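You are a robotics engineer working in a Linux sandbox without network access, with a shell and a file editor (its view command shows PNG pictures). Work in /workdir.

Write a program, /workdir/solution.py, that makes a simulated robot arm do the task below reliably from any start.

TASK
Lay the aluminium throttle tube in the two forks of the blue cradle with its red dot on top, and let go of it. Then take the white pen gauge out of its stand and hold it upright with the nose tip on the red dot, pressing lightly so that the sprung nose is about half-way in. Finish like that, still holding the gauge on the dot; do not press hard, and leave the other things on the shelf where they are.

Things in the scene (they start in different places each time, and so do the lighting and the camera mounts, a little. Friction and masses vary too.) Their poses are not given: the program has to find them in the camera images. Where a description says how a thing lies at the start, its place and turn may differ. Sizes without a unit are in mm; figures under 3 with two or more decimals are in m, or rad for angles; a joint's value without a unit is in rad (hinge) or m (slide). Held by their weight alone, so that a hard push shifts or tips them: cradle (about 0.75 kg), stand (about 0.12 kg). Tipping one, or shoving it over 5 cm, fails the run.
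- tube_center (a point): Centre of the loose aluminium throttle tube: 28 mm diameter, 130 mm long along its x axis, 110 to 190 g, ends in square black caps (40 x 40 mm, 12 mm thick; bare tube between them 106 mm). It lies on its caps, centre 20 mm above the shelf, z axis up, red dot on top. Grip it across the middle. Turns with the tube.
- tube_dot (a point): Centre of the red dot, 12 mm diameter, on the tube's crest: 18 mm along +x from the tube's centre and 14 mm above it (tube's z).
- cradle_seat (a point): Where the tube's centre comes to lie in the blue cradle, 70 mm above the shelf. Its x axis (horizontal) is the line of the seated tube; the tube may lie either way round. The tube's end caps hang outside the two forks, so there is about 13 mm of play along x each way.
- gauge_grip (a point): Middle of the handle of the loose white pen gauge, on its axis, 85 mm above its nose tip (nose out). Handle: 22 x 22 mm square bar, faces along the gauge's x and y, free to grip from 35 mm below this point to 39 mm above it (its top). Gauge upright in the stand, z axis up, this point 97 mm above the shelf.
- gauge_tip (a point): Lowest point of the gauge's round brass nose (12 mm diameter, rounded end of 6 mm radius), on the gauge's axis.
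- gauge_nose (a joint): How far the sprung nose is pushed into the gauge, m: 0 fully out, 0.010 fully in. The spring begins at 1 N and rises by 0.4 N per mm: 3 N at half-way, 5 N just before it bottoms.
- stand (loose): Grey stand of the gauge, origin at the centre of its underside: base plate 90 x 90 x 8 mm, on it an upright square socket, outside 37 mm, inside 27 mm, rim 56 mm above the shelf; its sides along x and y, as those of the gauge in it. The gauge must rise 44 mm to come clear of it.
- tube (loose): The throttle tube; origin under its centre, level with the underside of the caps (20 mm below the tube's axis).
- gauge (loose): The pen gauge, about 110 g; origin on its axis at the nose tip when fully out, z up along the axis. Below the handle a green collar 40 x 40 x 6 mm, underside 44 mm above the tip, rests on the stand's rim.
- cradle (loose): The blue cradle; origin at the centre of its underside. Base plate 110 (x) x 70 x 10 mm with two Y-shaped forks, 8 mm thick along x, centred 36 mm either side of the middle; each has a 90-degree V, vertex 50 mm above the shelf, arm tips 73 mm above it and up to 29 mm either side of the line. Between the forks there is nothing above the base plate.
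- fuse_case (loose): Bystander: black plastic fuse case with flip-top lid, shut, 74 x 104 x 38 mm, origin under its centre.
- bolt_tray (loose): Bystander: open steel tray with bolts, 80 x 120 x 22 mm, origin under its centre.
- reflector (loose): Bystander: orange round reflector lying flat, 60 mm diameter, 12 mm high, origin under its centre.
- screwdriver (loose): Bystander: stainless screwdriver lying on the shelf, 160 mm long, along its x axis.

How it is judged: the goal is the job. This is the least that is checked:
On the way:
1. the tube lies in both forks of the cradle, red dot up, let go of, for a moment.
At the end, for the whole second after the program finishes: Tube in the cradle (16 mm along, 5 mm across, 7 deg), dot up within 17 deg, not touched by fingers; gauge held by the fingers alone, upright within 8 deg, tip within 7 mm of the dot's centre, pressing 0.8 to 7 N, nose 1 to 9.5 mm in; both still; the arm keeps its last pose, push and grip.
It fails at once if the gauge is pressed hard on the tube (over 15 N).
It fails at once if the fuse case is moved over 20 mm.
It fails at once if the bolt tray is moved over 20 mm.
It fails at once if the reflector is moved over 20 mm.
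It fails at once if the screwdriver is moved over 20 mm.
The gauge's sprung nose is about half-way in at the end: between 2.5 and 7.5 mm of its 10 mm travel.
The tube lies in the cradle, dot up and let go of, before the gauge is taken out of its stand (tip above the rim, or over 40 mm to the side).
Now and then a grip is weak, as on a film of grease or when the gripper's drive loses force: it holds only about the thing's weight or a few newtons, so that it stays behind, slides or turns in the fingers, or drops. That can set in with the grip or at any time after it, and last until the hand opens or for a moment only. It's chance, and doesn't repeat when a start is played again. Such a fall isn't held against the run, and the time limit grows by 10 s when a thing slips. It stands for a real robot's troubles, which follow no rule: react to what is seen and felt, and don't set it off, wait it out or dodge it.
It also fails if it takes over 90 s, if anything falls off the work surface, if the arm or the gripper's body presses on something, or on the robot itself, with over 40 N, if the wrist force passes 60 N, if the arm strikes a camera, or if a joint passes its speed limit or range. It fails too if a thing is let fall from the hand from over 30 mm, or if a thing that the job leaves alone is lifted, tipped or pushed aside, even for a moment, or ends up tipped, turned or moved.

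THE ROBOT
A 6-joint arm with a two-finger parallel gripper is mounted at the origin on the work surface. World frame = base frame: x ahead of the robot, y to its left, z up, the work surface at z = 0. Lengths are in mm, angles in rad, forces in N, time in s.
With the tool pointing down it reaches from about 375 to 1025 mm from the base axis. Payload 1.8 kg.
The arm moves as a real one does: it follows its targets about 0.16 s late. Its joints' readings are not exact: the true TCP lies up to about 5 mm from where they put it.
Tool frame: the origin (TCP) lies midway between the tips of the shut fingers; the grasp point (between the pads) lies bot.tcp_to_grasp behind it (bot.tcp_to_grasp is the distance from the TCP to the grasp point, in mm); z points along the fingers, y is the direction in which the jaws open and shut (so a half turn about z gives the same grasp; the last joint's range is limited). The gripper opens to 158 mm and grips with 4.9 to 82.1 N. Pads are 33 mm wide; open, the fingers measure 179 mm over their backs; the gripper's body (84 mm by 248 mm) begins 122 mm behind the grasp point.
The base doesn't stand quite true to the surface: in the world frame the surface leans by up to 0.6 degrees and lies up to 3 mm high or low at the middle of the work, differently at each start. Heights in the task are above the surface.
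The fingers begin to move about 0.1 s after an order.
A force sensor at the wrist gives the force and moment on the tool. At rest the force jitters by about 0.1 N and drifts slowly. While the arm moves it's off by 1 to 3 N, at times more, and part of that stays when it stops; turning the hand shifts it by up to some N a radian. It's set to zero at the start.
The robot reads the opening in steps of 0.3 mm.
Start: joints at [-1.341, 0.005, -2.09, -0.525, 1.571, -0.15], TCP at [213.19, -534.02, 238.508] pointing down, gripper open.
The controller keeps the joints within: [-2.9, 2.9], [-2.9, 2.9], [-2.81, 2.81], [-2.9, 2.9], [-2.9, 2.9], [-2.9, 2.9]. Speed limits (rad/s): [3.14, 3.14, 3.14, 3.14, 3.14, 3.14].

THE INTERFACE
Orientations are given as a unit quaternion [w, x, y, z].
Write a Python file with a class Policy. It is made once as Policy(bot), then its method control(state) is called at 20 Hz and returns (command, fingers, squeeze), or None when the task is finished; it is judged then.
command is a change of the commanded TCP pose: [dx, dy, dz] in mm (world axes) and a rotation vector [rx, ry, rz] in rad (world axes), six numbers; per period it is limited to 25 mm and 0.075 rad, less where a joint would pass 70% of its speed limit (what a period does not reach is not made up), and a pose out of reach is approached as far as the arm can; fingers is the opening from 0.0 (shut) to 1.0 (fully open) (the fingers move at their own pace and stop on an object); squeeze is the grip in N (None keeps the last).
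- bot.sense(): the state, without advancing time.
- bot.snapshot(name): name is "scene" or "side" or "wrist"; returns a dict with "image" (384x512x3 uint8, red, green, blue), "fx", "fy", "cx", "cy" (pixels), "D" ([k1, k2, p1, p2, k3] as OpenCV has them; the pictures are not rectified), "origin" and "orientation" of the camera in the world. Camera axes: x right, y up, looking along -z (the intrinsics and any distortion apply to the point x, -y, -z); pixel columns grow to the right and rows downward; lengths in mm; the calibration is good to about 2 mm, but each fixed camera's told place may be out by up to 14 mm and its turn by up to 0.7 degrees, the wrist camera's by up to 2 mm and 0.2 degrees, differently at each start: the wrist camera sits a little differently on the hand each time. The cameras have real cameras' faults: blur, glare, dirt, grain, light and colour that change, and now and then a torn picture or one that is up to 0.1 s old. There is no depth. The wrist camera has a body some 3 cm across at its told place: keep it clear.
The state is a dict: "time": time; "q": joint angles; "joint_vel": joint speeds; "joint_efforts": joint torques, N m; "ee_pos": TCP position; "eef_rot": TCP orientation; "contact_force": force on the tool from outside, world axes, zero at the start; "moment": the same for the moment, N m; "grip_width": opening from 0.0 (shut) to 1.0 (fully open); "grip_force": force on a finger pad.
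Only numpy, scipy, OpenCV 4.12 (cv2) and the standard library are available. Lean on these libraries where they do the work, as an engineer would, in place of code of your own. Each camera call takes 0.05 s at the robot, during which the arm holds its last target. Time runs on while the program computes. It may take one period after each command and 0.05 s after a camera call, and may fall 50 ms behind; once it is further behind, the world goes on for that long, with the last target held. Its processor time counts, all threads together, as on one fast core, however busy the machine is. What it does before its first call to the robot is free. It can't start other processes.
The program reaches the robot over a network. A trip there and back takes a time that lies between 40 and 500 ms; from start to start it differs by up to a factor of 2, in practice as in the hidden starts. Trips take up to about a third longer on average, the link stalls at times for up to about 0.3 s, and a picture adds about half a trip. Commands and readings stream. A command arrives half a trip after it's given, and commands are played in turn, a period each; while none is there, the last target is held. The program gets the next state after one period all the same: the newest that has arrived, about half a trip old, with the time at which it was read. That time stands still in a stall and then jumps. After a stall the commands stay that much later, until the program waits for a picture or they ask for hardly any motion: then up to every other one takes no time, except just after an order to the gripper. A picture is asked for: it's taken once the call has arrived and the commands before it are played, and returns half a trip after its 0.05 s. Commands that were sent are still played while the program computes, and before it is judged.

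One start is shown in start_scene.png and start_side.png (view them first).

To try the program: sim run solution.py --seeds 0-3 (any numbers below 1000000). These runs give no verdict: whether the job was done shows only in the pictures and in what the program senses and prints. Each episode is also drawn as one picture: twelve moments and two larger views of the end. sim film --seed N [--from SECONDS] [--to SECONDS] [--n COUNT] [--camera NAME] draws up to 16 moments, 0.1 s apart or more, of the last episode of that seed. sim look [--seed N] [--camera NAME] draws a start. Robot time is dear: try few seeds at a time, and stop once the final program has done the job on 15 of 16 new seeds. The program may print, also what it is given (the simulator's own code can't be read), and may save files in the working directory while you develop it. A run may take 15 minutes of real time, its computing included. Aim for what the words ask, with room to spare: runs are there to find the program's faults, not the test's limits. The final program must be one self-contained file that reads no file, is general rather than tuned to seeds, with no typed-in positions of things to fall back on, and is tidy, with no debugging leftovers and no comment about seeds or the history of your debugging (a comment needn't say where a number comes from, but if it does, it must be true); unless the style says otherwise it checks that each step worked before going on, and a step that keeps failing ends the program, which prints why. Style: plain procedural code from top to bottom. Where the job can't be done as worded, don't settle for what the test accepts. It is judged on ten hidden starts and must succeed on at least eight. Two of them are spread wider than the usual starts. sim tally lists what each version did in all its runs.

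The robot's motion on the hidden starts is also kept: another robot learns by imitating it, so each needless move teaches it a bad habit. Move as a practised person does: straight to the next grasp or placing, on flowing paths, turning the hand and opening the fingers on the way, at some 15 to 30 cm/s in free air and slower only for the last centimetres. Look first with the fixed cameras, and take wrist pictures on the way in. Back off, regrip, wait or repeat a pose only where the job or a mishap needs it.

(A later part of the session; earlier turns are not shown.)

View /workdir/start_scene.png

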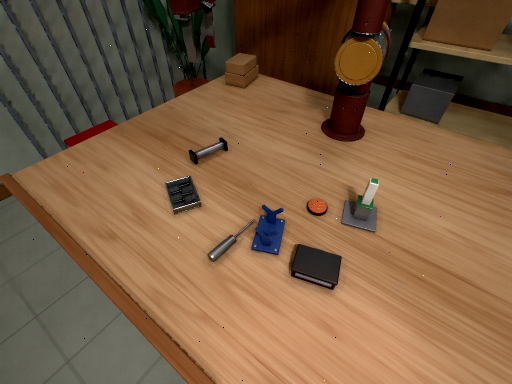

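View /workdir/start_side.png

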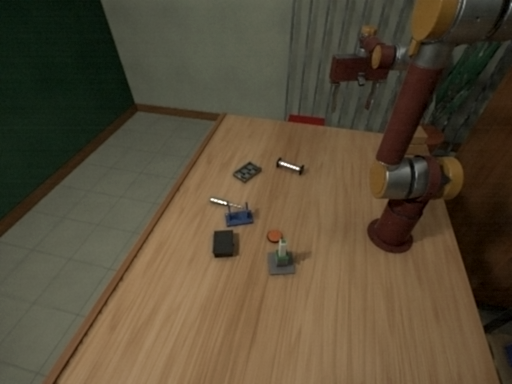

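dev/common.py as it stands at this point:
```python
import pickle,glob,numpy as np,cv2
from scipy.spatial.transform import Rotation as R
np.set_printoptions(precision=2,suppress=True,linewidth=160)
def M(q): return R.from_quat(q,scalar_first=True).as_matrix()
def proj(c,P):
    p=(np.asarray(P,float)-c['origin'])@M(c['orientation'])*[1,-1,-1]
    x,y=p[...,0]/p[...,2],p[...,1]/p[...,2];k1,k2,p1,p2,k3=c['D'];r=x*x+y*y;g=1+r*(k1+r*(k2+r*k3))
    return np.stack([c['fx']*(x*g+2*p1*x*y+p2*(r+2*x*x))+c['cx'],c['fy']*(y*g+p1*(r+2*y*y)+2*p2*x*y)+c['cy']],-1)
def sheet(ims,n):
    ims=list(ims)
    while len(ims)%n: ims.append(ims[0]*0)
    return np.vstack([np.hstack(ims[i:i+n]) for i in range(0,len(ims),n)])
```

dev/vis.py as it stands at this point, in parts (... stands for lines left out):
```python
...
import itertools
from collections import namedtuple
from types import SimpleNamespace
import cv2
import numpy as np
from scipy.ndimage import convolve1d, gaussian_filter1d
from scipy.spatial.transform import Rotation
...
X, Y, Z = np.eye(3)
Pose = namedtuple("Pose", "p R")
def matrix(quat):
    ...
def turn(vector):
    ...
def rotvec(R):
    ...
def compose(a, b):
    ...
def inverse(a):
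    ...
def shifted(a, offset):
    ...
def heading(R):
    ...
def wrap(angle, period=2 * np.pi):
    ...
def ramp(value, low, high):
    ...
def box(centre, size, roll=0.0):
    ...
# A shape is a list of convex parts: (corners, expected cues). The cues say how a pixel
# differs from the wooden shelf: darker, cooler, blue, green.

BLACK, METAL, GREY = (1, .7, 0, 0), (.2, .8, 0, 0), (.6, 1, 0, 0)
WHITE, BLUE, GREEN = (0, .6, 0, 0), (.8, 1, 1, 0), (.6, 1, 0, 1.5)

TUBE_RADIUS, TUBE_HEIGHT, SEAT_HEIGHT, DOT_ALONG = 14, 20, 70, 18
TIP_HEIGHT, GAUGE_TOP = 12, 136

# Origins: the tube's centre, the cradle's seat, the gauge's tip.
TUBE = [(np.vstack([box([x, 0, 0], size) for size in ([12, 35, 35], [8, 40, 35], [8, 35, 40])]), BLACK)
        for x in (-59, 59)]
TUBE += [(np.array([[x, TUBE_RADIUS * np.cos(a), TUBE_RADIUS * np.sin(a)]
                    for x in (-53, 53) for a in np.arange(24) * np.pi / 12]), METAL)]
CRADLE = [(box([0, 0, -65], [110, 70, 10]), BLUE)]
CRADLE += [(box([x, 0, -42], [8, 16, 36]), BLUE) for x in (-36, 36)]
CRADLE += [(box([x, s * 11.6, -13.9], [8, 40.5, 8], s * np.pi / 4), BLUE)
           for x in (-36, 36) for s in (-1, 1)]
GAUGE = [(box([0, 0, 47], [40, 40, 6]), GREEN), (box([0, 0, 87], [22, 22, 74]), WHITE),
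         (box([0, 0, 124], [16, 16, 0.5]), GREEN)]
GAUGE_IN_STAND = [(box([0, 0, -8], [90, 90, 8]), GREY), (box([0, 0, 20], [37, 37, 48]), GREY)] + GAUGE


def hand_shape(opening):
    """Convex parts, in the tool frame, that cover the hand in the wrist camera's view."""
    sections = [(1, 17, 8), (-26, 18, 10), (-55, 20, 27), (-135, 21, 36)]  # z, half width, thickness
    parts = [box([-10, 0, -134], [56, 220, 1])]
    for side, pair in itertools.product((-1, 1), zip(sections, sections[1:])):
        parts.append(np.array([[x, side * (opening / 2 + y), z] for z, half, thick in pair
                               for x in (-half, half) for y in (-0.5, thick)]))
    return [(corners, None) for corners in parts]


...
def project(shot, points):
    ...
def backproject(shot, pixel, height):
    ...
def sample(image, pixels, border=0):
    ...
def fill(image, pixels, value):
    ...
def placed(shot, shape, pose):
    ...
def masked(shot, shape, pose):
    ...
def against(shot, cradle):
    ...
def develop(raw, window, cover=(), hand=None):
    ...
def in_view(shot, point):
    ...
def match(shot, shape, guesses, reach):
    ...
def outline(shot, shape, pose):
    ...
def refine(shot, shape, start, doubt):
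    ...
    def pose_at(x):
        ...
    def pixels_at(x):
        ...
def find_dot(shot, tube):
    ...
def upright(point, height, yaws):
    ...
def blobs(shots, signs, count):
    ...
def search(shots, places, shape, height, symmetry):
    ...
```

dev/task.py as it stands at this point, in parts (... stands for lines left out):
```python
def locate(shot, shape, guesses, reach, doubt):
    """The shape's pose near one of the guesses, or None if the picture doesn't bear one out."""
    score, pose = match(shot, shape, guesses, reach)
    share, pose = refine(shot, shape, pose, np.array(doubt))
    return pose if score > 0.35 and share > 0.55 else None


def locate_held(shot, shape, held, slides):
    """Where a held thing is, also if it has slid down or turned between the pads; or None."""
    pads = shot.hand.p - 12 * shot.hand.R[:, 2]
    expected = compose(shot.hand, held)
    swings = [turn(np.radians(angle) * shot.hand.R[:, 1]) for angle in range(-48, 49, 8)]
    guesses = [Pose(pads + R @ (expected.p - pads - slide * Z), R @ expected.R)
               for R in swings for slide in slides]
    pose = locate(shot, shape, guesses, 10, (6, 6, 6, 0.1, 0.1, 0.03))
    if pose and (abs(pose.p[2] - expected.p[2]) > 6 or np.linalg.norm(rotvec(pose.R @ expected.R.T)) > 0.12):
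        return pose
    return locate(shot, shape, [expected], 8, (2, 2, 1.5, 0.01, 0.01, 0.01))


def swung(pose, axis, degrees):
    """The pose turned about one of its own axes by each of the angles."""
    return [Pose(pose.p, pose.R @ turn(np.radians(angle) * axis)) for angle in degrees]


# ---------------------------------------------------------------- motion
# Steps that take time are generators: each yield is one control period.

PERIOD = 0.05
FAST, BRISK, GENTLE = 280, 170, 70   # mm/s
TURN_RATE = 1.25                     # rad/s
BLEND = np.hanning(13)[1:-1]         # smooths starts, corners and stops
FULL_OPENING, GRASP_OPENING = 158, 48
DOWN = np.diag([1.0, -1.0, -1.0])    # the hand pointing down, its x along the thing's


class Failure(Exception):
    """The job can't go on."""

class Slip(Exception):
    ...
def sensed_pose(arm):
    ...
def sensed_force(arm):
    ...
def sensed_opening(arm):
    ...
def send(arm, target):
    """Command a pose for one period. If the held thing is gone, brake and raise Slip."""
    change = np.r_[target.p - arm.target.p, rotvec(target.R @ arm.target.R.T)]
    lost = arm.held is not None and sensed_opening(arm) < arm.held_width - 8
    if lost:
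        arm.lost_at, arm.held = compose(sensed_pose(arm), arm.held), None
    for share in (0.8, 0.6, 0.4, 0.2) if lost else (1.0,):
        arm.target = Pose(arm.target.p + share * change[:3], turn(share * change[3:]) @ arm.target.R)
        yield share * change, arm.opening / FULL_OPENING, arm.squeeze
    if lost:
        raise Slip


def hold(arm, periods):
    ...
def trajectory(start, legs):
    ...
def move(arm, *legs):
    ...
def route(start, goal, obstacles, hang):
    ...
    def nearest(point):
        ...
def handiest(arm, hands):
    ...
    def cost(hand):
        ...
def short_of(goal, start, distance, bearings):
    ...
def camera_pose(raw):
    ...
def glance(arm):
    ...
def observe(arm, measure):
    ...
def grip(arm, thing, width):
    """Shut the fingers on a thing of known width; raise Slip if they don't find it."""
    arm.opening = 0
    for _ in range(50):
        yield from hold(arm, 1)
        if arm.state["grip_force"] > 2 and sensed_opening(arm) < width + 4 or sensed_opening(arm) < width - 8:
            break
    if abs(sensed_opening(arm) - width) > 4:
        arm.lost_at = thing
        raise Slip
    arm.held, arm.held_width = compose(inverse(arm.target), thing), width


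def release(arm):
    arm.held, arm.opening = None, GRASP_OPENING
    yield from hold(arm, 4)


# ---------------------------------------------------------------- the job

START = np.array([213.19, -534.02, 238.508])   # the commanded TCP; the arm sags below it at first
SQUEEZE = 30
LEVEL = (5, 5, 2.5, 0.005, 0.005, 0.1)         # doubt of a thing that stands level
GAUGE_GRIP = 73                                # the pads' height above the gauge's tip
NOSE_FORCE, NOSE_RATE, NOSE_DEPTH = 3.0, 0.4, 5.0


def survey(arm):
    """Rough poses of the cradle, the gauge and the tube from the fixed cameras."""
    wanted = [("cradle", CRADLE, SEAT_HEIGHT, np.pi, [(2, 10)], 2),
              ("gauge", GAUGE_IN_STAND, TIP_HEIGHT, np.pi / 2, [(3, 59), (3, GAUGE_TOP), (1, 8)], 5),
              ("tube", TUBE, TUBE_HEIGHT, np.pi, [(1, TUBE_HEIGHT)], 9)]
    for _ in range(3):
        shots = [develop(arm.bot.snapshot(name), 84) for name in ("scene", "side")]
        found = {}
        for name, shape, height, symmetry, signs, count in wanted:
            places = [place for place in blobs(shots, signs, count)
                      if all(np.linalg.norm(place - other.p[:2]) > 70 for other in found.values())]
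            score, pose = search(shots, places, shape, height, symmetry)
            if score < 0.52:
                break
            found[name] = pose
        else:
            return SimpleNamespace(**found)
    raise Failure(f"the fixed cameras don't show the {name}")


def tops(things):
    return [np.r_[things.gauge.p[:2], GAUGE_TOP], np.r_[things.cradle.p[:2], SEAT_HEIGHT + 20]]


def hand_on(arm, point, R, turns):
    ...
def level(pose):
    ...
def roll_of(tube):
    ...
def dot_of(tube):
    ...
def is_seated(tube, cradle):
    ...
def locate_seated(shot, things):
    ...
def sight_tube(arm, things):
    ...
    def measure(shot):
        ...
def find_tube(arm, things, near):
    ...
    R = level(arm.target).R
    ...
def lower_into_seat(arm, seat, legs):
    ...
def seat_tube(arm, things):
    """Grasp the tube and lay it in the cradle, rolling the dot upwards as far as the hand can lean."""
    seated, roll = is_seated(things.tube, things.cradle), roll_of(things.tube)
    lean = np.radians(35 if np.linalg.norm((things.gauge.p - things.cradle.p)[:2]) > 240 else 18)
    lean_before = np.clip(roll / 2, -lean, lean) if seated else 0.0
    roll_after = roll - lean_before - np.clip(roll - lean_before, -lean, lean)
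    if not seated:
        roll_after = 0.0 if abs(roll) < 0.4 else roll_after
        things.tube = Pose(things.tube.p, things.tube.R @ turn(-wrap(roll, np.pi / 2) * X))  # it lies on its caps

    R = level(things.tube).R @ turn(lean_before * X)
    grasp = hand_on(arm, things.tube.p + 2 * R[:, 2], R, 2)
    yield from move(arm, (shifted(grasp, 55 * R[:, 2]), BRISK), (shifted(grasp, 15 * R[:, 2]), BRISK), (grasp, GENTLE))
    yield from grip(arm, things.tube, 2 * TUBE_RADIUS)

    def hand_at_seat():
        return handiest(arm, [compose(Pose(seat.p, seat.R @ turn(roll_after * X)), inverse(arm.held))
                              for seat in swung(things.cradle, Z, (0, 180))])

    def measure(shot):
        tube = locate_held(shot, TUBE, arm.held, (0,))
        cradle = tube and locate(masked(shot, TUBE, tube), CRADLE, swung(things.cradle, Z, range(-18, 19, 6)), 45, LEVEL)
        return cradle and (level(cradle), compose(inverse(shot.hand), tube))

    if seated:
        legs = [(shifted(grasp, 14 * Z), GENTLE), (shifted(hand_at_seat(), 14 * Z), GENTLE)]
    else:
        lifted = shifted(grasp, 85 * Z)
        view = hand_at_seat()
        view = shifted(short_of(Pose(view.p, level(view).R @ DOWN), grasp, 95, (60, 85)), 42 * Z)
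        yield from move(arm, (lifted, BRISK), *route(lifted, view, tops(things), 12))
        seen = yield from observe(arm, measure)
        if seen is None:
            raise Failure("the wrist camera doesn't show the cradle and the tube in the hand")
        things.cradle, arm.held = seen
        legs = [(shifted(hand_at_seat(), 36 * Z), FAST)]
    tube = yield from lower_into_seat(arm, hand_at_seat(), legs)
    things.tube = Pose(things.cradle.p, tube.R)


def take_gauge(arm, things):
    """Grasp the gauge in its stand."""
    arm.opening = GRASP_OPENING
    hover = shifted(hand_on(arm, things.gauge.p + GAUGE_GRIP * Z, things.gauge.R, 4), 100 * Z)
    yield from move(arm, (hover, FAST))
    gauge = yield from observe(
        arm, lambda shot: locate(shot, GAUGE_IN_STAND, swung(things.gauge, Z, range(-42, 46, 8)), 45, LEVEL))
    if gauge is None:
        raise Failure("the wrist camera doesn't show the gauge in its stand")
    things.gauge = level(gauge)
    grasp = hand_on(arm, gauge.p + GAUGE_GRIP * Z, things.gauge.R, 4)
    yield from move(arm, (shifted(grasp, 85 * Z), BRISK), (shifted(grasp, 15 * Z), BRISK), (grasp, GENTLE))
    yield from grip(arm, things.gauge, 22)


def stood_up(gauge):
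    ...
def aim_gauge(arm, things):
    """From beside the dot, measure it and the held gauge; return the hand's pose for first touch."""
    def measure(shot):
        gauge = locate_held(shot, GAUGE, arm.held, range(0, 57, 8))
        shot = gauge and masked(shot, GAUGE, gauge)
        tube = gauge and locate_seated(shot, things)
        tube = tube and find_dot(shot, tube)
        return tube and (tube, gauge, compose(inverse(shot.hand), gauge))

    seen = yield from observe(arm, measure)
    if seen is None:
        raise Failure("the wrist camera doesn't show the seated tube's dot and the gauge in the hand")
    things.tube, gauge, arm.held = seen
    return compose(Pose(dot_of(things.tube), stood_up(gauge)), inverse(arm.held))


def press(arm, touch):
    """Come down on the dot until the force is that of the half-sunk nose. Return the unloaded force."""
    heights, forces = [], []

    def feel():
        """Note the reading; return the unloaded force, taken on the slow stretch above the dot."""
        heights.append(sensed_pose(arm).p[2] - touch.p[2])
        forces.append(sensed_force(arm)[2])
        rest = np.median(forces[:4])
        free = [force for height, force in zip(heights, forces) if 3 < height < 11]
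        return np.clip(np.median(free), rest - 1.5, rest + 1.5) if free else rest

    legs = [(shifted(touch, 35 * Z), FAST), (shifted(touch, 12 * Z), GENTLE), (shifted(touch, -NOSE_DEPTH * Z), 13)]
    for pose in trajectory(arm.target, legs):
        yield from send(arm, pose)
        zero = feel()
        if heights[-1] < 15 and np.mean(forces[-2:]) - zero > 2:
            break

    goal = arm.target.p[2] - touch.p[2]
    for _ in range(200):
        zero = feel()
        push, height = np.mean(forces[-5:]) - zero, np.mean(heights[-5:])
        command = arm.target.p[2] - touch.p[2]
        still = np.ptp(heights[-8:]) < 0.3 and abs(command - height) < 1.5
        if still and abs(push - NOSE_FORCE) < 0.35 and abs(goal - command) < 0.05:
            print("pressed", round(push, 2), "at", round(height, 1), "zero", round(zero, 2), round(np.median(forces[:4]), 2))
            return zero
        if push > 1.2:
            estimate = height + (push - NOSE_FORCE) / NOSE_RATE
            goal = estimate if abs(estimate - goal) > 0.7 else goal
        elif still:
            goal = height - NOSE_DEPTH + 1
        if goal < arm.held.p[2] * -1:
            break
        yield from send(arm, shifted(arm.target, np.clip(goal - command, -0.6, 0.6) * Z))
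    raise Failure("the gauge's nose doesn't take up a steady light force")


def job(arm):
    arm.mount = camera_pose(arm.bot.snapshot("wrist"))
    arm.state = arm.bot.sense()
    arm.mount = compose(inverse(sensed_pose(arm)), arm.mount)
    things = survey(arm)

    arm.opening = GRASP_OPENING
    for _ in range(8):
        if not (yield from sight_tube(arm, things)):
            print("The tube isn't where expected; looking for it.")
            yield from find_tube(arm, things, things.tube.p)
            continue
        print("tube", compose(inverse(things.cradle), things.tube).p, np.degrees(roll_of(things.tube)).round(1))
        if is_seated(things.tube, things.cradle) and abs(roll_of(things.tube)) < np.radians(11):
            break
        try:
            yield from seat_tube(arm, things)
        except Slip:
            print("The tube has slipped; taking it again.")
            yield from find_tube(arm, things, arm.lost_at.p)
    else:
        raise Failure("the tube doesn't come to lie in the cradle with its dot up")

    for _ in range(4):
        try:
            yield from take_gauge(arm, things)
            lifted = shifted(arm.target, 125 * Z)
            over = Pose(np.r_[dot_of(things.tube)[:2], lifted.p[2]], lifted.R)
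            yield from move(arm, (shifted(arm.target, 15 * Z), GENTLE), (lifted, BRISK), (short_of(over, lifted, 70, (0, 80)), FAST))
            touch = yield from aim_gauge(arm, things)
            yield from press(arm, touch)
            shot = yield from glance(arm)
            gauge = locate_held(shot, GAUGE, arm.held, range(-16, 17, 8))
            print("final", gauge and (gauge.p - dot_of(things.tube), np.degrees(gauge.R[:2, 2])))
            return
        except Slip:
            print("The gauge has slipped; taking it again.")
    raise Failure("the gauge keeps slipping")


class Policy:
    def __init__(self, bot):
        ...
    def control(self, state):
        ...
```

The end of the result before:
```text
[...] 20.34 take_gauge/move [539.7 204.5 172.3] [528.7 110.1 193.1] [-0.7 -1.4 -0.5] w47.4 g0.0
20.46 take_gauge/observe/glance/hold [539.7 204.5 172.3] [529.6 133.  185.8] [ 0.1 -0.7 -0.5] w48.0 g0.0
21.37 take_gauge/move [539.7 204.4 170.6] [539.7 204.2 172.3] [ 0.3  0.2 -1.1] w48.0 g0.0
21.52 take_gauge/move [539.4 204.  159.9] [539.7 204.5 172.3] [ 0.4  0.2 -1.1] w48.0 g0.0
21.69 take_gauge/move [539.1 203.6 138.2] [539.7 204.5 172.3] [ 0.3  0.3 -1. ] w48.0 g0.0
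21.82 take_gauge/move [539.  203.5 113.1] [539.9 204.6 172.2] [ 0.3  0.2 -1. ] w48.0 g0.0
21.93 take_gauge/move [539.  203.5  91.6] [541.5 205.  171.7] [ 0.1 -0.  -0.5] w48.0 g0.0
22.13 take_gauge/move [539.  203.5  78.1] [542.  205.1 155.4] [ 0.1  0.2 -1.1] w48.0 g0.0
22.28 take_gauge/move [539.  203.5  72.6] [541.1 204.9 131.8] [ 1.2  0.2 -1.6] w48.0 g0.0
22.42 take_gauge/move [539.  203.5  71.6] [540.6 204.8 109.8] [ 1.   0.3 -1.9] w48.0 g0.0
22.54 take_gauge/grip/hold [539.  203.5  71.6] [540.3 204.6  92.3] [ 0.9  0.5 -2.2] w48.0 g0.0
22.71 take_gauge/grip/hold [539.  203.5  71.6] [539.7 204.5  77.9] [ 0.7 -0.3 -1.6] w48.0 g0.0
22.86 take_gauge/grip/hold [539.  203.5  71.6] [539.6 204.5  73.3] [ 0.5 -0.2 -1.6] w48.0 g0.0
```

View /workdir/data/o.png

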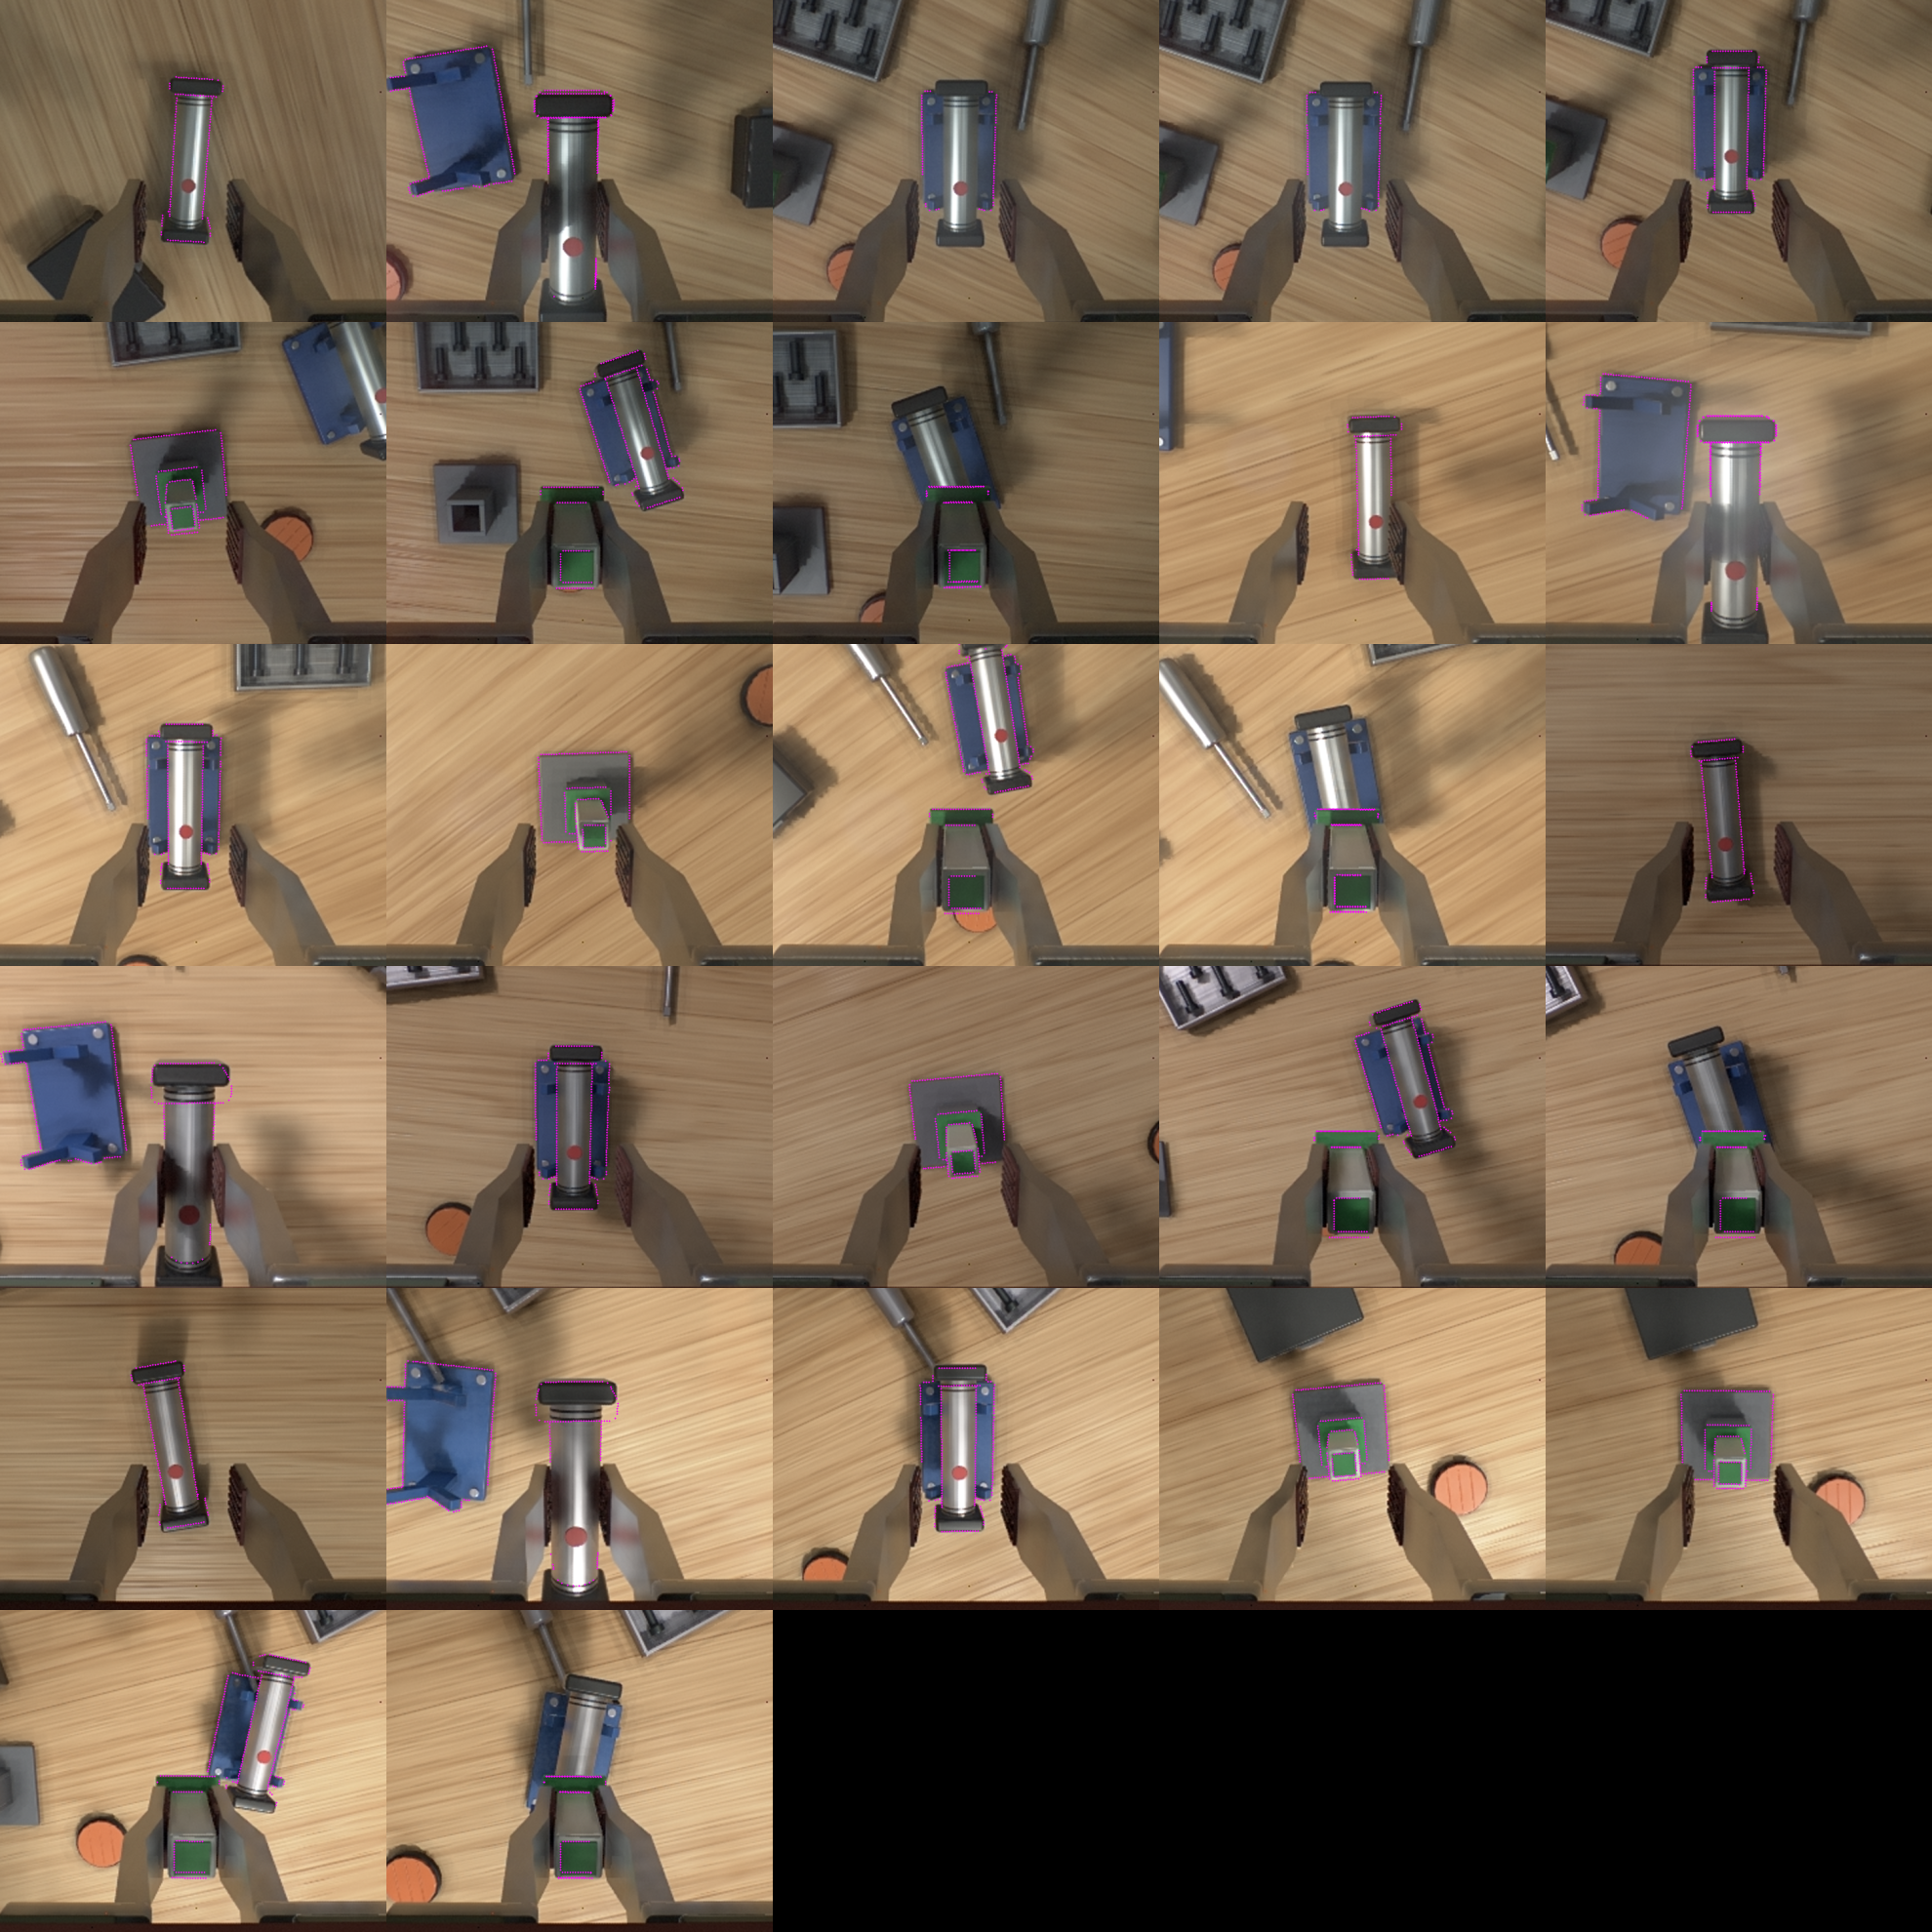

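```bash
cd /workdir; cat > dev/c.py <<'E'
from common import *
from vis import *
ims=[]
for n,i in ((7997,9),(7998,7),(8001,7),(8002,8),(7997,4),(7998,4),(8001,4),(8002,4)):
    L=pickle.load(open('data/run_%s.pkl'%n,'rb'));r0=L['pics'][0];raw=L['pics'][i]
    cp=lambda r:Pose(r['origin'],M(r['orientation']))
    mount=compose(inverse(Pose(r0['st']['ee_pos'],M(r0['st']['eef_rot']))),cp(r0));T=compose(cp(raw),inverse(mount))
    shot=develop(raw,240,hand_shape(raw['st']['grip_width']*158),T)
    m,P=(GAUGE,compose(T,Pose(np.array([0,0,61.5]),np.diag([1.,-1,-1])))) if i>4 else (TUBE,compose(T,Pose(np.array([0,0,-9.5]),np.diag([1.,-1,-1]))))
    k=5 if i>4 else 3;o=np.array([220,180]) if i>4 else np.array([190,120]);w=450//k;h=630//k
    im=raw['image'][:,:,::-1].copy();im=cv2.resize(im[o[1]:o[1]+h,o[0]:o[0]+w],None,fx=k,fy=k,interpolation=cv2.INTER_CUBIC)
    for v,_ in placed(shot,m,P): cv2.polylines(im,[cv2.convexHull(np.round((project(shot,v)-o+.5)*k-.5).astype('i4'))],True,(255,0,255))
    hid=cv2.resize(shot.hidden[o[1]:o[1]+h,o[0]:o[0]+w].astype('u1'),None,fx=k,fy=k,interpolation=0)
    cv2.drawContours(im,cv2.findContours(hid,1,1)[0],-1,(0,255,255))
    ims.append(im)
cv2.imwrite('data/o.png',sheet(ims,4))
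E
python3 dev/c.py
```

View /workdir/data/o.png

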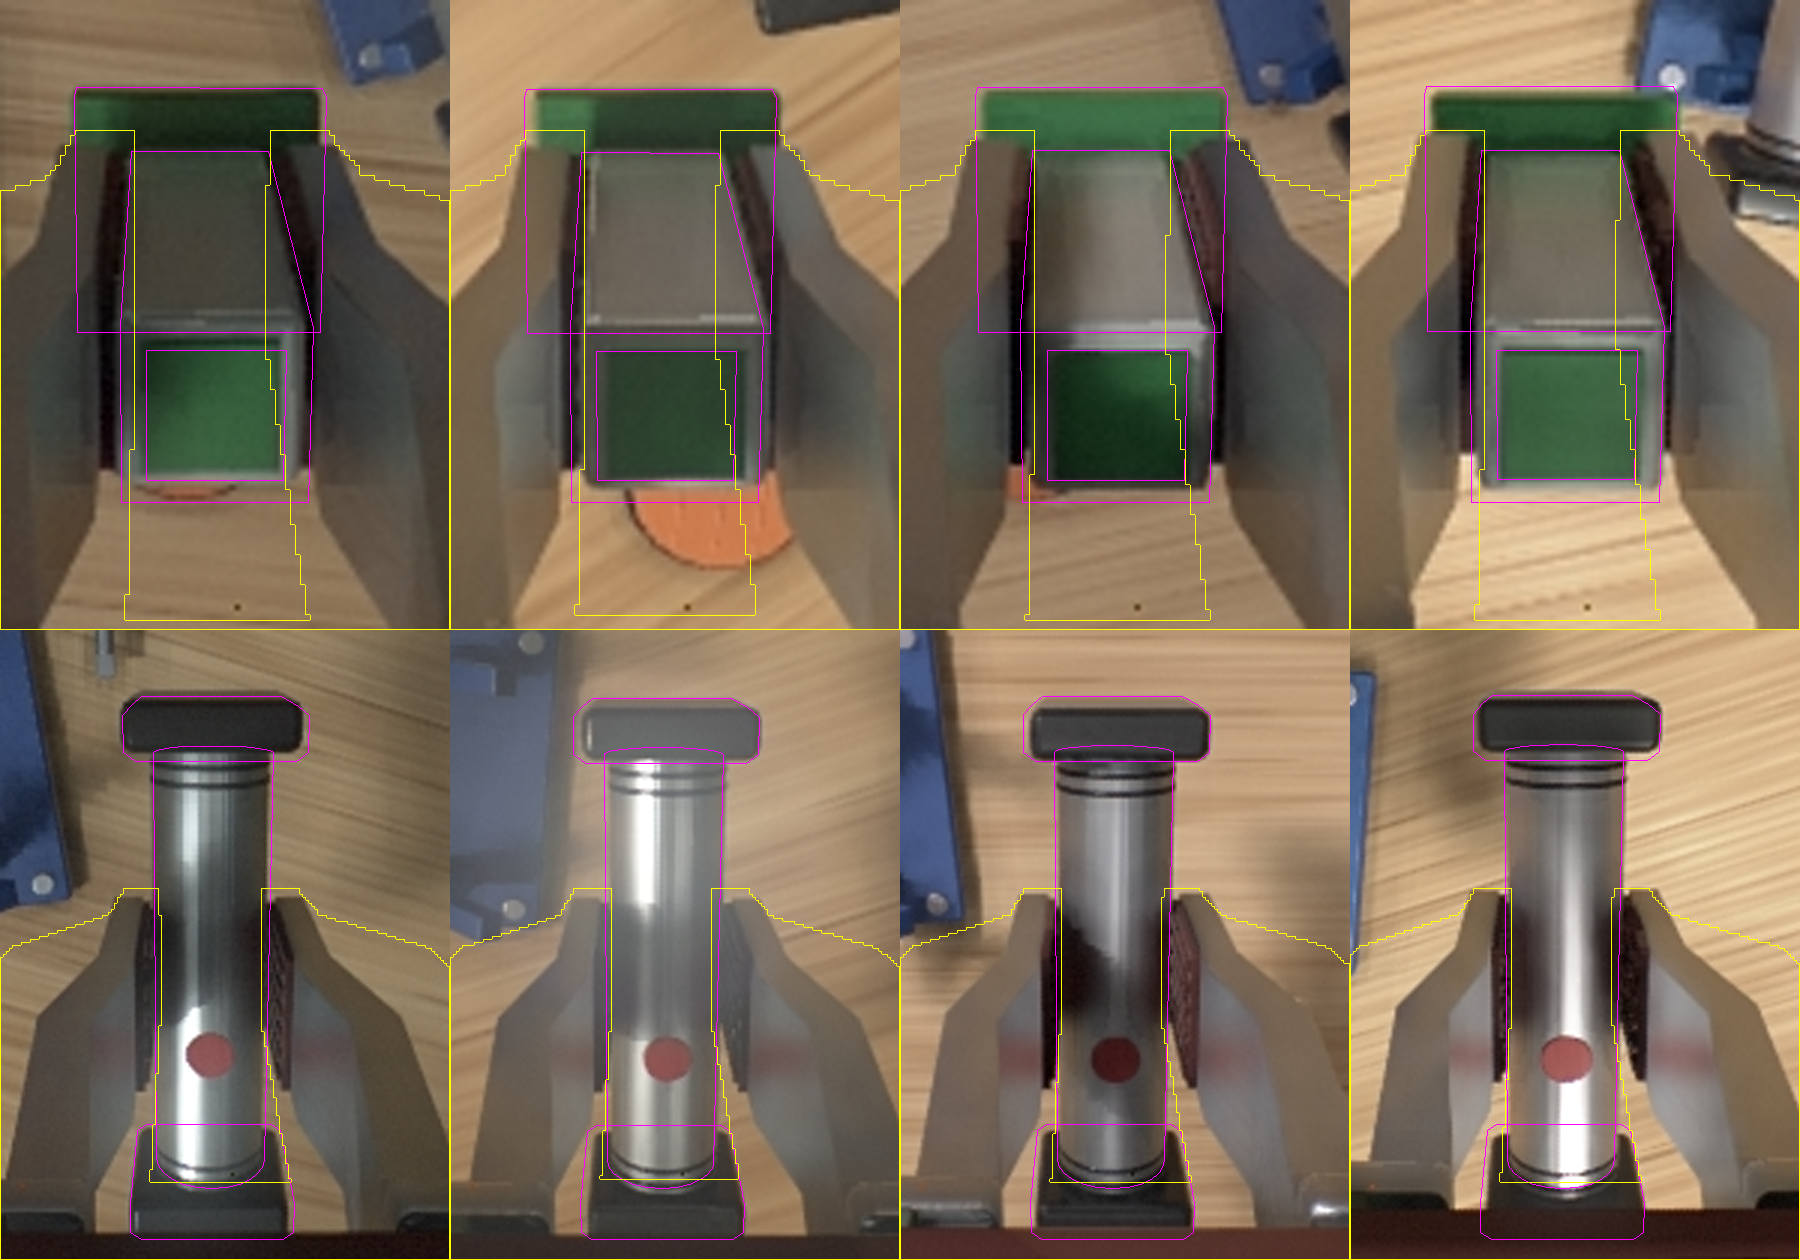

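```bash
cd /workdir; python3 - <<'E'
def rep(a,b):
    global s
    assert a in s,a
    s=s.replace(a,b)
s=open('dev/vis.py').read()
a=s.index("    sections = ");b=s.index("    return [(corners, None)")
s=s[:a]+'''    sections = [(1, 17, -0.5, 8), (-26, 18, 0, 10), (-50, 20, 3.5, 25), (-135, 21, 3.5, 36)]  # z, x, inner and outer y
    parts = [box([-12, 0, -134], [54, 220, 1])]
    for side, pair in itertools.product((-1, 1), zip(sections, sections[1:])):
        parts.append(np.array([[x, side * (opening / 2 + y), z] for z, half, *faces in pair
                               for x in (-half, half) for y in faces]))
'''+s[b:]
a=s.index("GAUGE = [");b=s.index("def hand_shape")
s=s[:a]+'''GAUGE = [(box([0, 0, -26], [40, 40, 6]), GREEN),
         (np.vstack([box([0, 0, 12.5], [22, 22, 71]), box([0, 0, 49], [19, 19, 1])]), WHITE),
         (box([0, 0, 50.5], [16.5, 16.5, 1]), GREEN)]
GAUGE_IN_STAND = [(box([0, 0, -81], [90, 90, 8]), GREY), (box([0, 0, -53], [37, 37, 48]), GREY)] + GAUGE


'''+s[b:]
rep("the gauge's tip.\n","the point of the gauge's handle that is gripped.\n")
rep("TIP_HEIGHT, GAUGE_TOP = 12, 136","GRIP_TO_TIP, GRIP_HEIGHT, GAUGE_TOP = 73, 85, 136")
open('dev/vis.py','w').write(s)
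E
cat > dev/c.py <<'E'
from common import *
from vis import *
for n,i in ((7997,9),(7997,10),(7998,7),(7998,8),(8001,7),(8001,8),(8002,8),(8002,9),(7997,4),(7998,4),(8001,4),(8002,4)):
    L=pickle.load(open('data/run_%s.pkl'%n,'rb'));r0=L['pics'][0];raw=L['pics'][i]
    cp=lambda r:Pose(r['origin'],M(r['orientation']))
    mount=compose(inverse(Pose(r0['st']['ee_pos'],M(r0['st']['eef_rot']))),cp(r0));T=compose(cp(raw),inverse(mount))
    shot=develop(raw,240,hand_shape(raw['st']['grip_width']*158),T)
    m,P=(GAUGE,compose(T,Pose(np.array([0,0,-11.5]),np.diag([1.,-1,-1])))) if i>4 else (TUBE,compose(T,Pose(np.array([0,0,-9.5]),np.diag([1.,-1,-1]))))
    out=''
    G=[Pose(P.p-sl*Z,turn(np.radians(a)*T.R[:,1])@P.R) for a in range(-48,49,8) for sl in (range(0,57,6) if i>4 else [0])]
    for g,dbt in (([P],(1.5,1.5,1,.01,.01,.01)),(G,(1,1,6,.1,.1,.01)),([P],(1,1,6,.1,.1,.01))):
        sc,P0=match(shot,m,g,3);sh,Q=refine(shot,m,P0,np.array(dbt));H=compose(inverse(P),Q)
        out+=' | %.2f %.2f %s %s'%(sc,sh,H.p.round(1),np.degrees(rotvec(H.R))[:2].round(1))
    print(n,i,out)
E
python3 dev/c.py
```

```text
7997 9  | 0.64 1.00 [ 0.3  0.7 -0.4] [0.1 0.6] | 0.67 1.00 [-2.2  0.5 -7.2] [0.3 0.1] | 0.64 1.00 [-0.2  0.9 -1.2] [0.5 0.8]
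7997 10  | 0.55 0.89 [ 0.5  0.7 -0.2] [0.1 0.4] | 0.56 0.99 [-2.3  0.4 -6.6] [0.2 0.3] | 0.55 0.99 [0.4 0.8 1. ] [0.3 1.3]
7998 7  | 0.61 1.00 [ 0.1 -1.1 -0.2] [ 0.1 -0.1] | 0.62 0.95 [-2.3 -0.1 -7.2] [ 1.6 -1.1] | 0.61 0.96 [-0.2 -0.6 -1.1] [ 0.8 -0.3]
7998 8  | 0.51 0.84 [-0.1 -1.1 -0.1] [0.1 0.1] | 0.51 0.84 [ 0.2 -0.6  0.7] [0.6 0.3] | 0.51 0.84 [ 0.2 -0.6  0.7] [0.6 0.3]
8001 7  | 0.65 0.97 [-0.4 -0.7 -0.1] [ 0.2 -0.1] | 0.65 0.99 [-2.4 -0.6 -5.5] [ 0.5 -0.8] | 0.65 0.92 [-0.9  0.4 -1.4] [ 1.5 -0.3]
8001 8  | 0.57 0.99 [-0.4 -0.6  0. ] [ 0.2 -0.1] | 0.57 0.95 [-0.2  0.1  0.6] [ 1.1 -0. ] | 0.57 0.95 [-0.2  0.1  0.6] [ 1.1 -0. ]
8002 8  | 0.60 1.00 [-0.8 -0.5 -0.4] [-0.   0.5] | 0.61 1.00 [-2.5 -0.7 -4.9] [-0.   0.1] | 0.60 0.96 [-1.1  0.5 -0.8] [1.2 0.7]
8002 9  | 0.56 1.00 [-1.  -0.5 -0.4] [0.  0.7] | 0.56 0.99 [-2.6 -0.6 -4.2] [0.1 0.5] | 0.56 0.87 [-1.2  0.5 -0.4] [1.2 1. ]
7997 4  | 0.75 0.78 [ 1.5  0.8 -0.2] [-0.   0.2] | 0.75 0.95 [ 0.4  0.8 -0.3] [-0.4  3.4] | 0.75 0.95 [ 0.4  0.8 -0.3] [-0.4  3.4]
7998 4  | 0.58 0.88 [ 0.2 -1.  -0.3] [-0.   0.3] | 0.58 0.88 [-0.  -1.1 -2.6] [-0.1  0.9] | 0.58 0.88 [-0.  -1.1 -2.6] [-0.1  0.9]
8001 4  | 0.66 0.75 [-2.5 -0.3 -0.2] [0. 0.] | 0.67 0.57 [-0.1 -0.4 -1.4] [ 1.5 -8.8] | 0.66 0.93 [-1.6 -0.3 -0.7] [0.4 3.6]
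8002 4  | 0.73 0.80 [ 1.3 -0.2  0.1] [0.1 0.4] | 0.73 0.65 [-1.8 -0.2 -1.6] [ 2.1 -9.8] | 0.73 0.91 [ 0.6 -0.4  0. ] [1.3 2.5]
```

```bash
cd /workdir; cat > dev/d.py <<'E'
from common import *
from vis import *
import vis
cp=lambda r:Pose(r['origin'],M(r['orientation']))
D=[]
for n in (7997,7998,8001,8002):
    L=pickle.load(open('data/run_%s.pkl'%n,'rb'));r0=L['pics'][0]
    mount=compose(inverse(Pose(r0['st']['ee_pos'],M(r0['st']['eef_rot']))),cp(r0))
    for i in (3,4):
        raw=L['pics'][i];T=compose(cp(raw),inverse(mount));shot=develop(raw,240,hand_shape(raw['st']['grip_width']*158),T)
        f=[f for f in L['fits'] if f['pic']==i][0]
        D.append((shot,Pose(*f['start']) if i==3 else compose(T,Pose(np.array([0,0,-9.5]),np.diag([1.,-1,-1]))),i))
for t,t2,w,c in ((12,8,40,35),(11,7,39.5,34),(10.5,6,39.5,33),(10,6,39,33),(10,8,39,36),(11,6,39,30)):
    m=[(np.vstack([box([x,0,0],s) for s in ([t,c,c],[t2,w,c],[t2,c,w])]),BLACK) for x in(-59,59)]+TUBE[2:]
    out=''
    for shot,P,i in D:
        sh,Q=refine(shot,m,P,np.array((5,5,2.5,.005,.005,.1) if i==3 else (1,1,6,.1,.1,.01)))
        out+=' | %.2f z%.1f'%(sh,Q.p[2]) if i==3 else ' %.2f p%.1f'%(sh,np.degrees(rotvec(P.R.T@Q.R))[1])
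    print(t,t2,w,c,out)
E
python3 dev/d.py
```

```text
12 8 40 35  | 0.84 z20.7 0.96 p3.0 | 0.87 z20.6 0.91 p0.9 | 0.90 z19.2 0.93 p3.6 | 0.86 z20.0 0.92 p3.1
11 7 39.5 34  | 0.86 z20.0 0.97 p2.1 | 0.89 z20.5 0.96 p-0.7 | 0.96 z21.8 0.94 p1.8 | 0.91 z20.7 0.91 p2.1
10.5 6 39.5 33  | 0.87 z19.9 0.97 p1.2 | 0.88 z19.8 0.97 p-1.7 | 0.96 z22.8 0.93 p0.8 | 0.91 z20.9 0.90 p1.2
10 6 39 33  | 0.88 z19.9 0.97 p0.4 | 0.90 z19.7 0.94 p-2.5 | 0.97 z22.6 0.95 p0.1 | 0.83 z20.5 0.90 p0.4
10 8 39 36  | 0.86 z19.8 0.98 p0.8 | 0.90 z20.8 0.94 p-1.9 | 0.97 z22.0 0.96 p0.6 | 0.87 z21.6 0.91 p0.8
11 6 39 30  | 0.86 z20.1 0.93 p1.6 | 0.89 z19.6 0.95 p-1.7 | 0.92 z22.7 0.90 p1.0 | 0.92 z21.6 0.86 p1.6
```

```bash
cd /workdir; python3 - <<'E'
def rep(a,b):
    global s
    assert a in s,a
    s=s.replace(a,b)
def between(a,b,new):
    global s
    i=s.index(a);j=s.index(b,i);s=s[:i]+new+s[j:]
s=open('dev/vis.py').read()
rep("([12, 35, 35], [8, 40, 35], [8, 35, 40])","([10.5, 34, 34], [7, 39.5, 34], [7, 34, 39.5])")
open('dev/vis.py','w').write(s)
s=open('dev/task.py').read()
rep("score > 0.35 and share > 0.55","score > 0.25 and share > 0.55")
between("def locate_held","def swung",'''def locate_held(shot, shape, held, slides):
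    """Where a held thing is, also if it has slid or turned between the pads; or None."""
    expected = compose(shot.hand, held)
    share, pose = refine(shot, shape, match(shot, shape, [expected], 5)[1], np.array([1.5, 1.5, 1, .01, .01, .01]))
    pads = shot.hand.p - 12 * shot.hand.R[:, 2]
    swings = [turn(np.radians(angle) * shot.hand.R[:, 1]) for angle in range(-48, 49, 8)]
    guesses = [Pose(pads + R @ (expected.p - pads - slide * Z), R @ expected.R) for R in swings for slide in slides]
    guess = max(guesses, key=lambda guess: match(shot, shape, [guess], 2)[0])
    moved_share, moved = refine(shot, shape, guess, np.array([1, 1, 8, .1, .1, .01]))
    slid = abs(moved.p[2] - expected.p[2]) > 6 and moved_share > share - 0.05
    turned = np.linalg.norm(rotvec(moved.R @ expected.R.T)) > 0.08 and moved_share > share + 0.15
    if slid or turned:
        share, pose = moved_share, moved
    return pose if share > 0.55 else None


''')
rep("GAUGE_GRIP = 73                                # the pads' height above the gauge's tip\n","")
rep("SQUEEZE = 30\n","")
rep("FULL_OPENING, GRASP","SQUEEZE, FIRM_SQUEEZE = 30, 70\nFULL_OPENING, GRASP")
rep("GAUGE_IN_STAND, TIP_HEIGHT","GAUGE_IN_STAND, GRIP_HEIGHT")
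rep("things.gauge.p + GAUGE_GRIP * Z","things.gauge.p");rep("gauge.p + GAUGE_GRIP * Z","gauge.p")
rep("Pose(dot_of(things.tube), stood_up(gauge))","Pose(dot_of(things.tube) + GRIP_TO_TIP * Z, stood_up(gauge))")
rep("range(0, 57, 8)","range(-12, 55, 6)")
rep("    if lost:\n        arm.lost_at","""    if arm.held is not None and arm.state["grip_force"] < SQUEEZE / 2:
        arm.squeeze = FIRM_SQUEEZE
    if lost:
        arm.lost_at""")
rep("    arm.opening = 0\n","    arm.opening, arm.squeeze = 0, SQUEEZE\n")
rep('''arm.state["grip_force"] > 2 and sensed_opening(arm) < width + 4 or''','''arm.state["grip_force"] > SQUEEZE / 2 and sensed_opening(arm) < width + 4 or''')
rep("for _ in range(50):\n        yield from hold(arm, 1)","for _ in range(30):\n        yield from hold(arm, 1)")
between("    legs = [(shifted(touch, 35","def job",'''    legs = [(shifted(touch, 35 * Z), FAST), (shifted(touch, 12 * Z), GENTLE), (shifted(touch, -NOSE_DEPTH * Z), 13)]
    for pose in trajectory(arm.target, legs):
        yield from send(arm, pose)
        zero = feel()
        if pose.p[2] < touch.p[2] + 2 or heights[-1] < 15 and np.mean(forces[-2:]) - zero > 2:
            break

    goal = -NOSE_DEPTH
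    for _ in range(240):
        zero = feel()
        push, height = np.mean(forces[-4:]) - zero, np.mean(heights[-4:])
        command = arm.target.p[2] - touch.p[2]
        still = np.ptp(heights[-7:]) < 0.3 and abs(command - height) < 1.5 and abs(goal - command) < 0.05
        if still and abs(push - NOSE_FORCE) < 0.35:
            print("pressed", round(push, 2), "at", round(height, 1), "zero", round(zero, 2), round(np.median(forces[:4]), 2))
            return zero
        if push > 1.4 and height < 15:
            estimate = height + (push - NOSE_FORCE) / NOSE_RATE
            if still:
                goal += estimate - height
            elif abs(estimate - goal) > 1.2:
                goal = estimate
        else:
            goal = min(goal, height - NOSE_DEPTH + 1.5)
        if goal < -30:
            break
        yield from send(arm, shifted(arm.target, np.clip(goal - command, -0.65, 0.65) * Z))
    raise Failure("the gauge's nose doesn't take up a steady light force")


def is_on_dot(arm, things, zero):
    """Whether the gauge is seen upright on the dot and still presses as it should."""
    for _ in range(2):
        gauge = locate_held((yield from glance(arm)), GAUGE, arm.held, range(-18, 19, 6))
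        if gauge:
            break
    else:
        return False
    forces = []
    for _ in range(4):
        yield from hold(arm, 1)
        forces.append(sensed_force(arm)[2] - zero)
    miss = gauge.p - GRIP_TO_TIP * gauge.R[:, 2] - dot_of(things.tube)
    print("final", miss, np.degrees(gauge.R[:2, 2]), np.mean(forces).round(2))
    return np.hypot(*miss[:2]) < 4 and gauge.R[2, 2] > np.cos(0.09) and abs(np.mean(forces) - NOSE_FORCE) < 0.7


''')
between("            touch = yield from aim_gauge","        except Slip:\n            print(\"The gauge",'''            view = arm.target
            for _ in range(3):
                zero = yield from press(arm, (yield from aim_gauge(arm, things)))
                if (yield from is_on_dot(arm, things, zero)):
                    return
                yield from move(arm, (shifted(arm.target, 45 * Z), BRISK), (view, FAST))
            raise Failure("the gauge doesn't stay upright on the dot")
''')
open('dev/task.py','w').write(s)
E
cat dev/vis.py dev/task.py dev/tail.py > dev/try.py; sim run dev/try.py --seeds 5-12 | grep -v -e drawn -e printed
```

```text
seed 5: ran (27.88 s, 1.44 s of it while the program computed)
  peaks (forces smoothed over 0.04 s; joint_speed as a share of its limit): {'wrist_N': 13.13, 'joint_speed': 0.4}
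    tube [ 380.2 -253.8  -49.7] -0.1
    contact [ 0.9 -0.2 -0.3]
    tube [-2.2  0.8  0.1] -0.5
    pressed 3.1 at -2.9 zero -1.33 -1.29
    final [-0.7  1.1 -2.9] [ 0.1 -0.3] 2.95
    /workdir/data/run_12287.pkl
seed 6: ran (31.96 s, 1.5 s of it while the program computed)
  peaks (forces smoothed over 0.04 s; joint_speed as a share of its limit): {'wrist_N': 16.27, 'joint_speed': 0.54}
    tube [-160.   375.7  -50.1] 7.5
    contact [1.3 0.1 1.6]
    tube [ 4.2 -0.3  0.2] 1.9
    pressed 2.66 at -6.4 zero -0.95 -1.17
    final [-0.1  0.4 -7.8] [ 0.1 -0.1] 3.3
    /workdir/data/run_12290.pkl
seed 7: ran (25.6 s, 1.18 s of it while the program computed)
  peaks (forces smoothed over 0.04 s; joint_speed as a share of its limit): {'wrist_N': 17.56, 'joint_speed': 0.21}
    tube [-24.3 491.4 -50. ] 1.8
    contact [ 1.2  0.7 -4.4]
    tube [0.3 0.4 0.6] 2.3
    pressed 2.83 at -5.8 zero -1.12 -1.48
    final [ 0.4 -0.  -5.9] [-0.1 -0.1] 2.68
    /workdir/data/run_12292.pkl
seed 8: ran (30.42 s, 1.48 s of it while the program computed)
  peaks (forces smoothed over 0.04 s; joint_speed as a share of its limit): {'wrist_N': 21.19, 'joint_speed': 0.24}
    tube [-40.6 314.7 -49. ] 0.2
    contact [ 1.  -0.5 -2.1]
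    tube [ 8.5 -0.1  0.1] 0.9
    pressed 2.7 at -4.6 zero -1.12 -0.97
    final [-0.3  0.6 -5. ] [ 0.2 -0.2] 2.95
    /workdir/data/run_12291.pkl
seed 9: ran (35.23 s, 1.43 s of it while the program computed)
  peaks (forces smoothed over 0.04 s; joint_speed as a share of its limit): {'wrist_N': 17.74, 'joint_speed': 0.48}
    tube [-71.8 438.8 -47.7] 90.0
    contact [-1.7 -5.8 -7.5]
    tube [-0.2 -0.1  0.2] 35.3
    contact [-0.9  1.7 -1.3]
    tube [ 1.7 -0.1  0.1] -0.8
    pressed 2.73 at -7.1 zero -1.49 -1.86
    final [-0.4  0.  -8.6] [0.2 0.1] 3.12
    /workdir/data/run_14230.pkl
seed 10: ran (25.67 s, 1.44 s of it while the program computed)
  peaks (forces smoothed over 0.04 s; joint_speed as a share of its limit): {'wrist_N': 17.19, 'joint_speed': 0.3}
    tube [ -1.9 178.8 -48.7] 0.4
    contact [ 1.1  0.6 -3.6]
    tube [-7.2  0.2  0.1] 0.8
    pressed 2.69 at -5.4 zero -1.51 -1.45
    final [-0.9  0.  -7. ] [ 0.3 -0. ] 3.07
    /workdir/data/run_14438.pkl
seed 11: ran (43.07 s, 1.52 s of it while the program computed)
  peaks (forces smoothed over 0.04 s; joint_speed as a share of its limit): {'wrist_N': 51.52, 'joint_speed': 0.27}
    tube [ 345.  -416.8  -47.6] 2.0
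    The tube has slipped; taking it again.
    tube [ 343.4 -415.7  -47.6] 1.0
    The tube has slipped; taking it again.
    tube [ 326.3 -397.6  -47.3] 2.1
    contact [ 1.2 -0.3 -7.1]
    tube [-6.3 -0.2  0.1] 3.1
    pressed 2.92 at -3.8 zero -0.97 -1.14
    final [-0.7  0.4 -3.5] [-0.  -0.2] 3.11
    /workdir/data/run_14527.pkl
seed 12: ran (25.72 s, 1.16 s of it while the program computed)
  peaks (forces smoothed over 0.04 s; joint_speed as a share of its limit): {'wrist_N': 3.66, 'joint_speed': 0.36}
    tube [-200.2  349.5  -50.2] -0.0
    contact [0.8 0.6 0.3]
    tube [ 1.2  0.1 -0.2] 0.1
    pressed 2.82 at -4.9 zero -0.99 -1.17
    final [ 0.2  0.1 -6.5] [-0.3 -0.1] 3.28
    /workdir/data/run_14998.pkl
8 run
```

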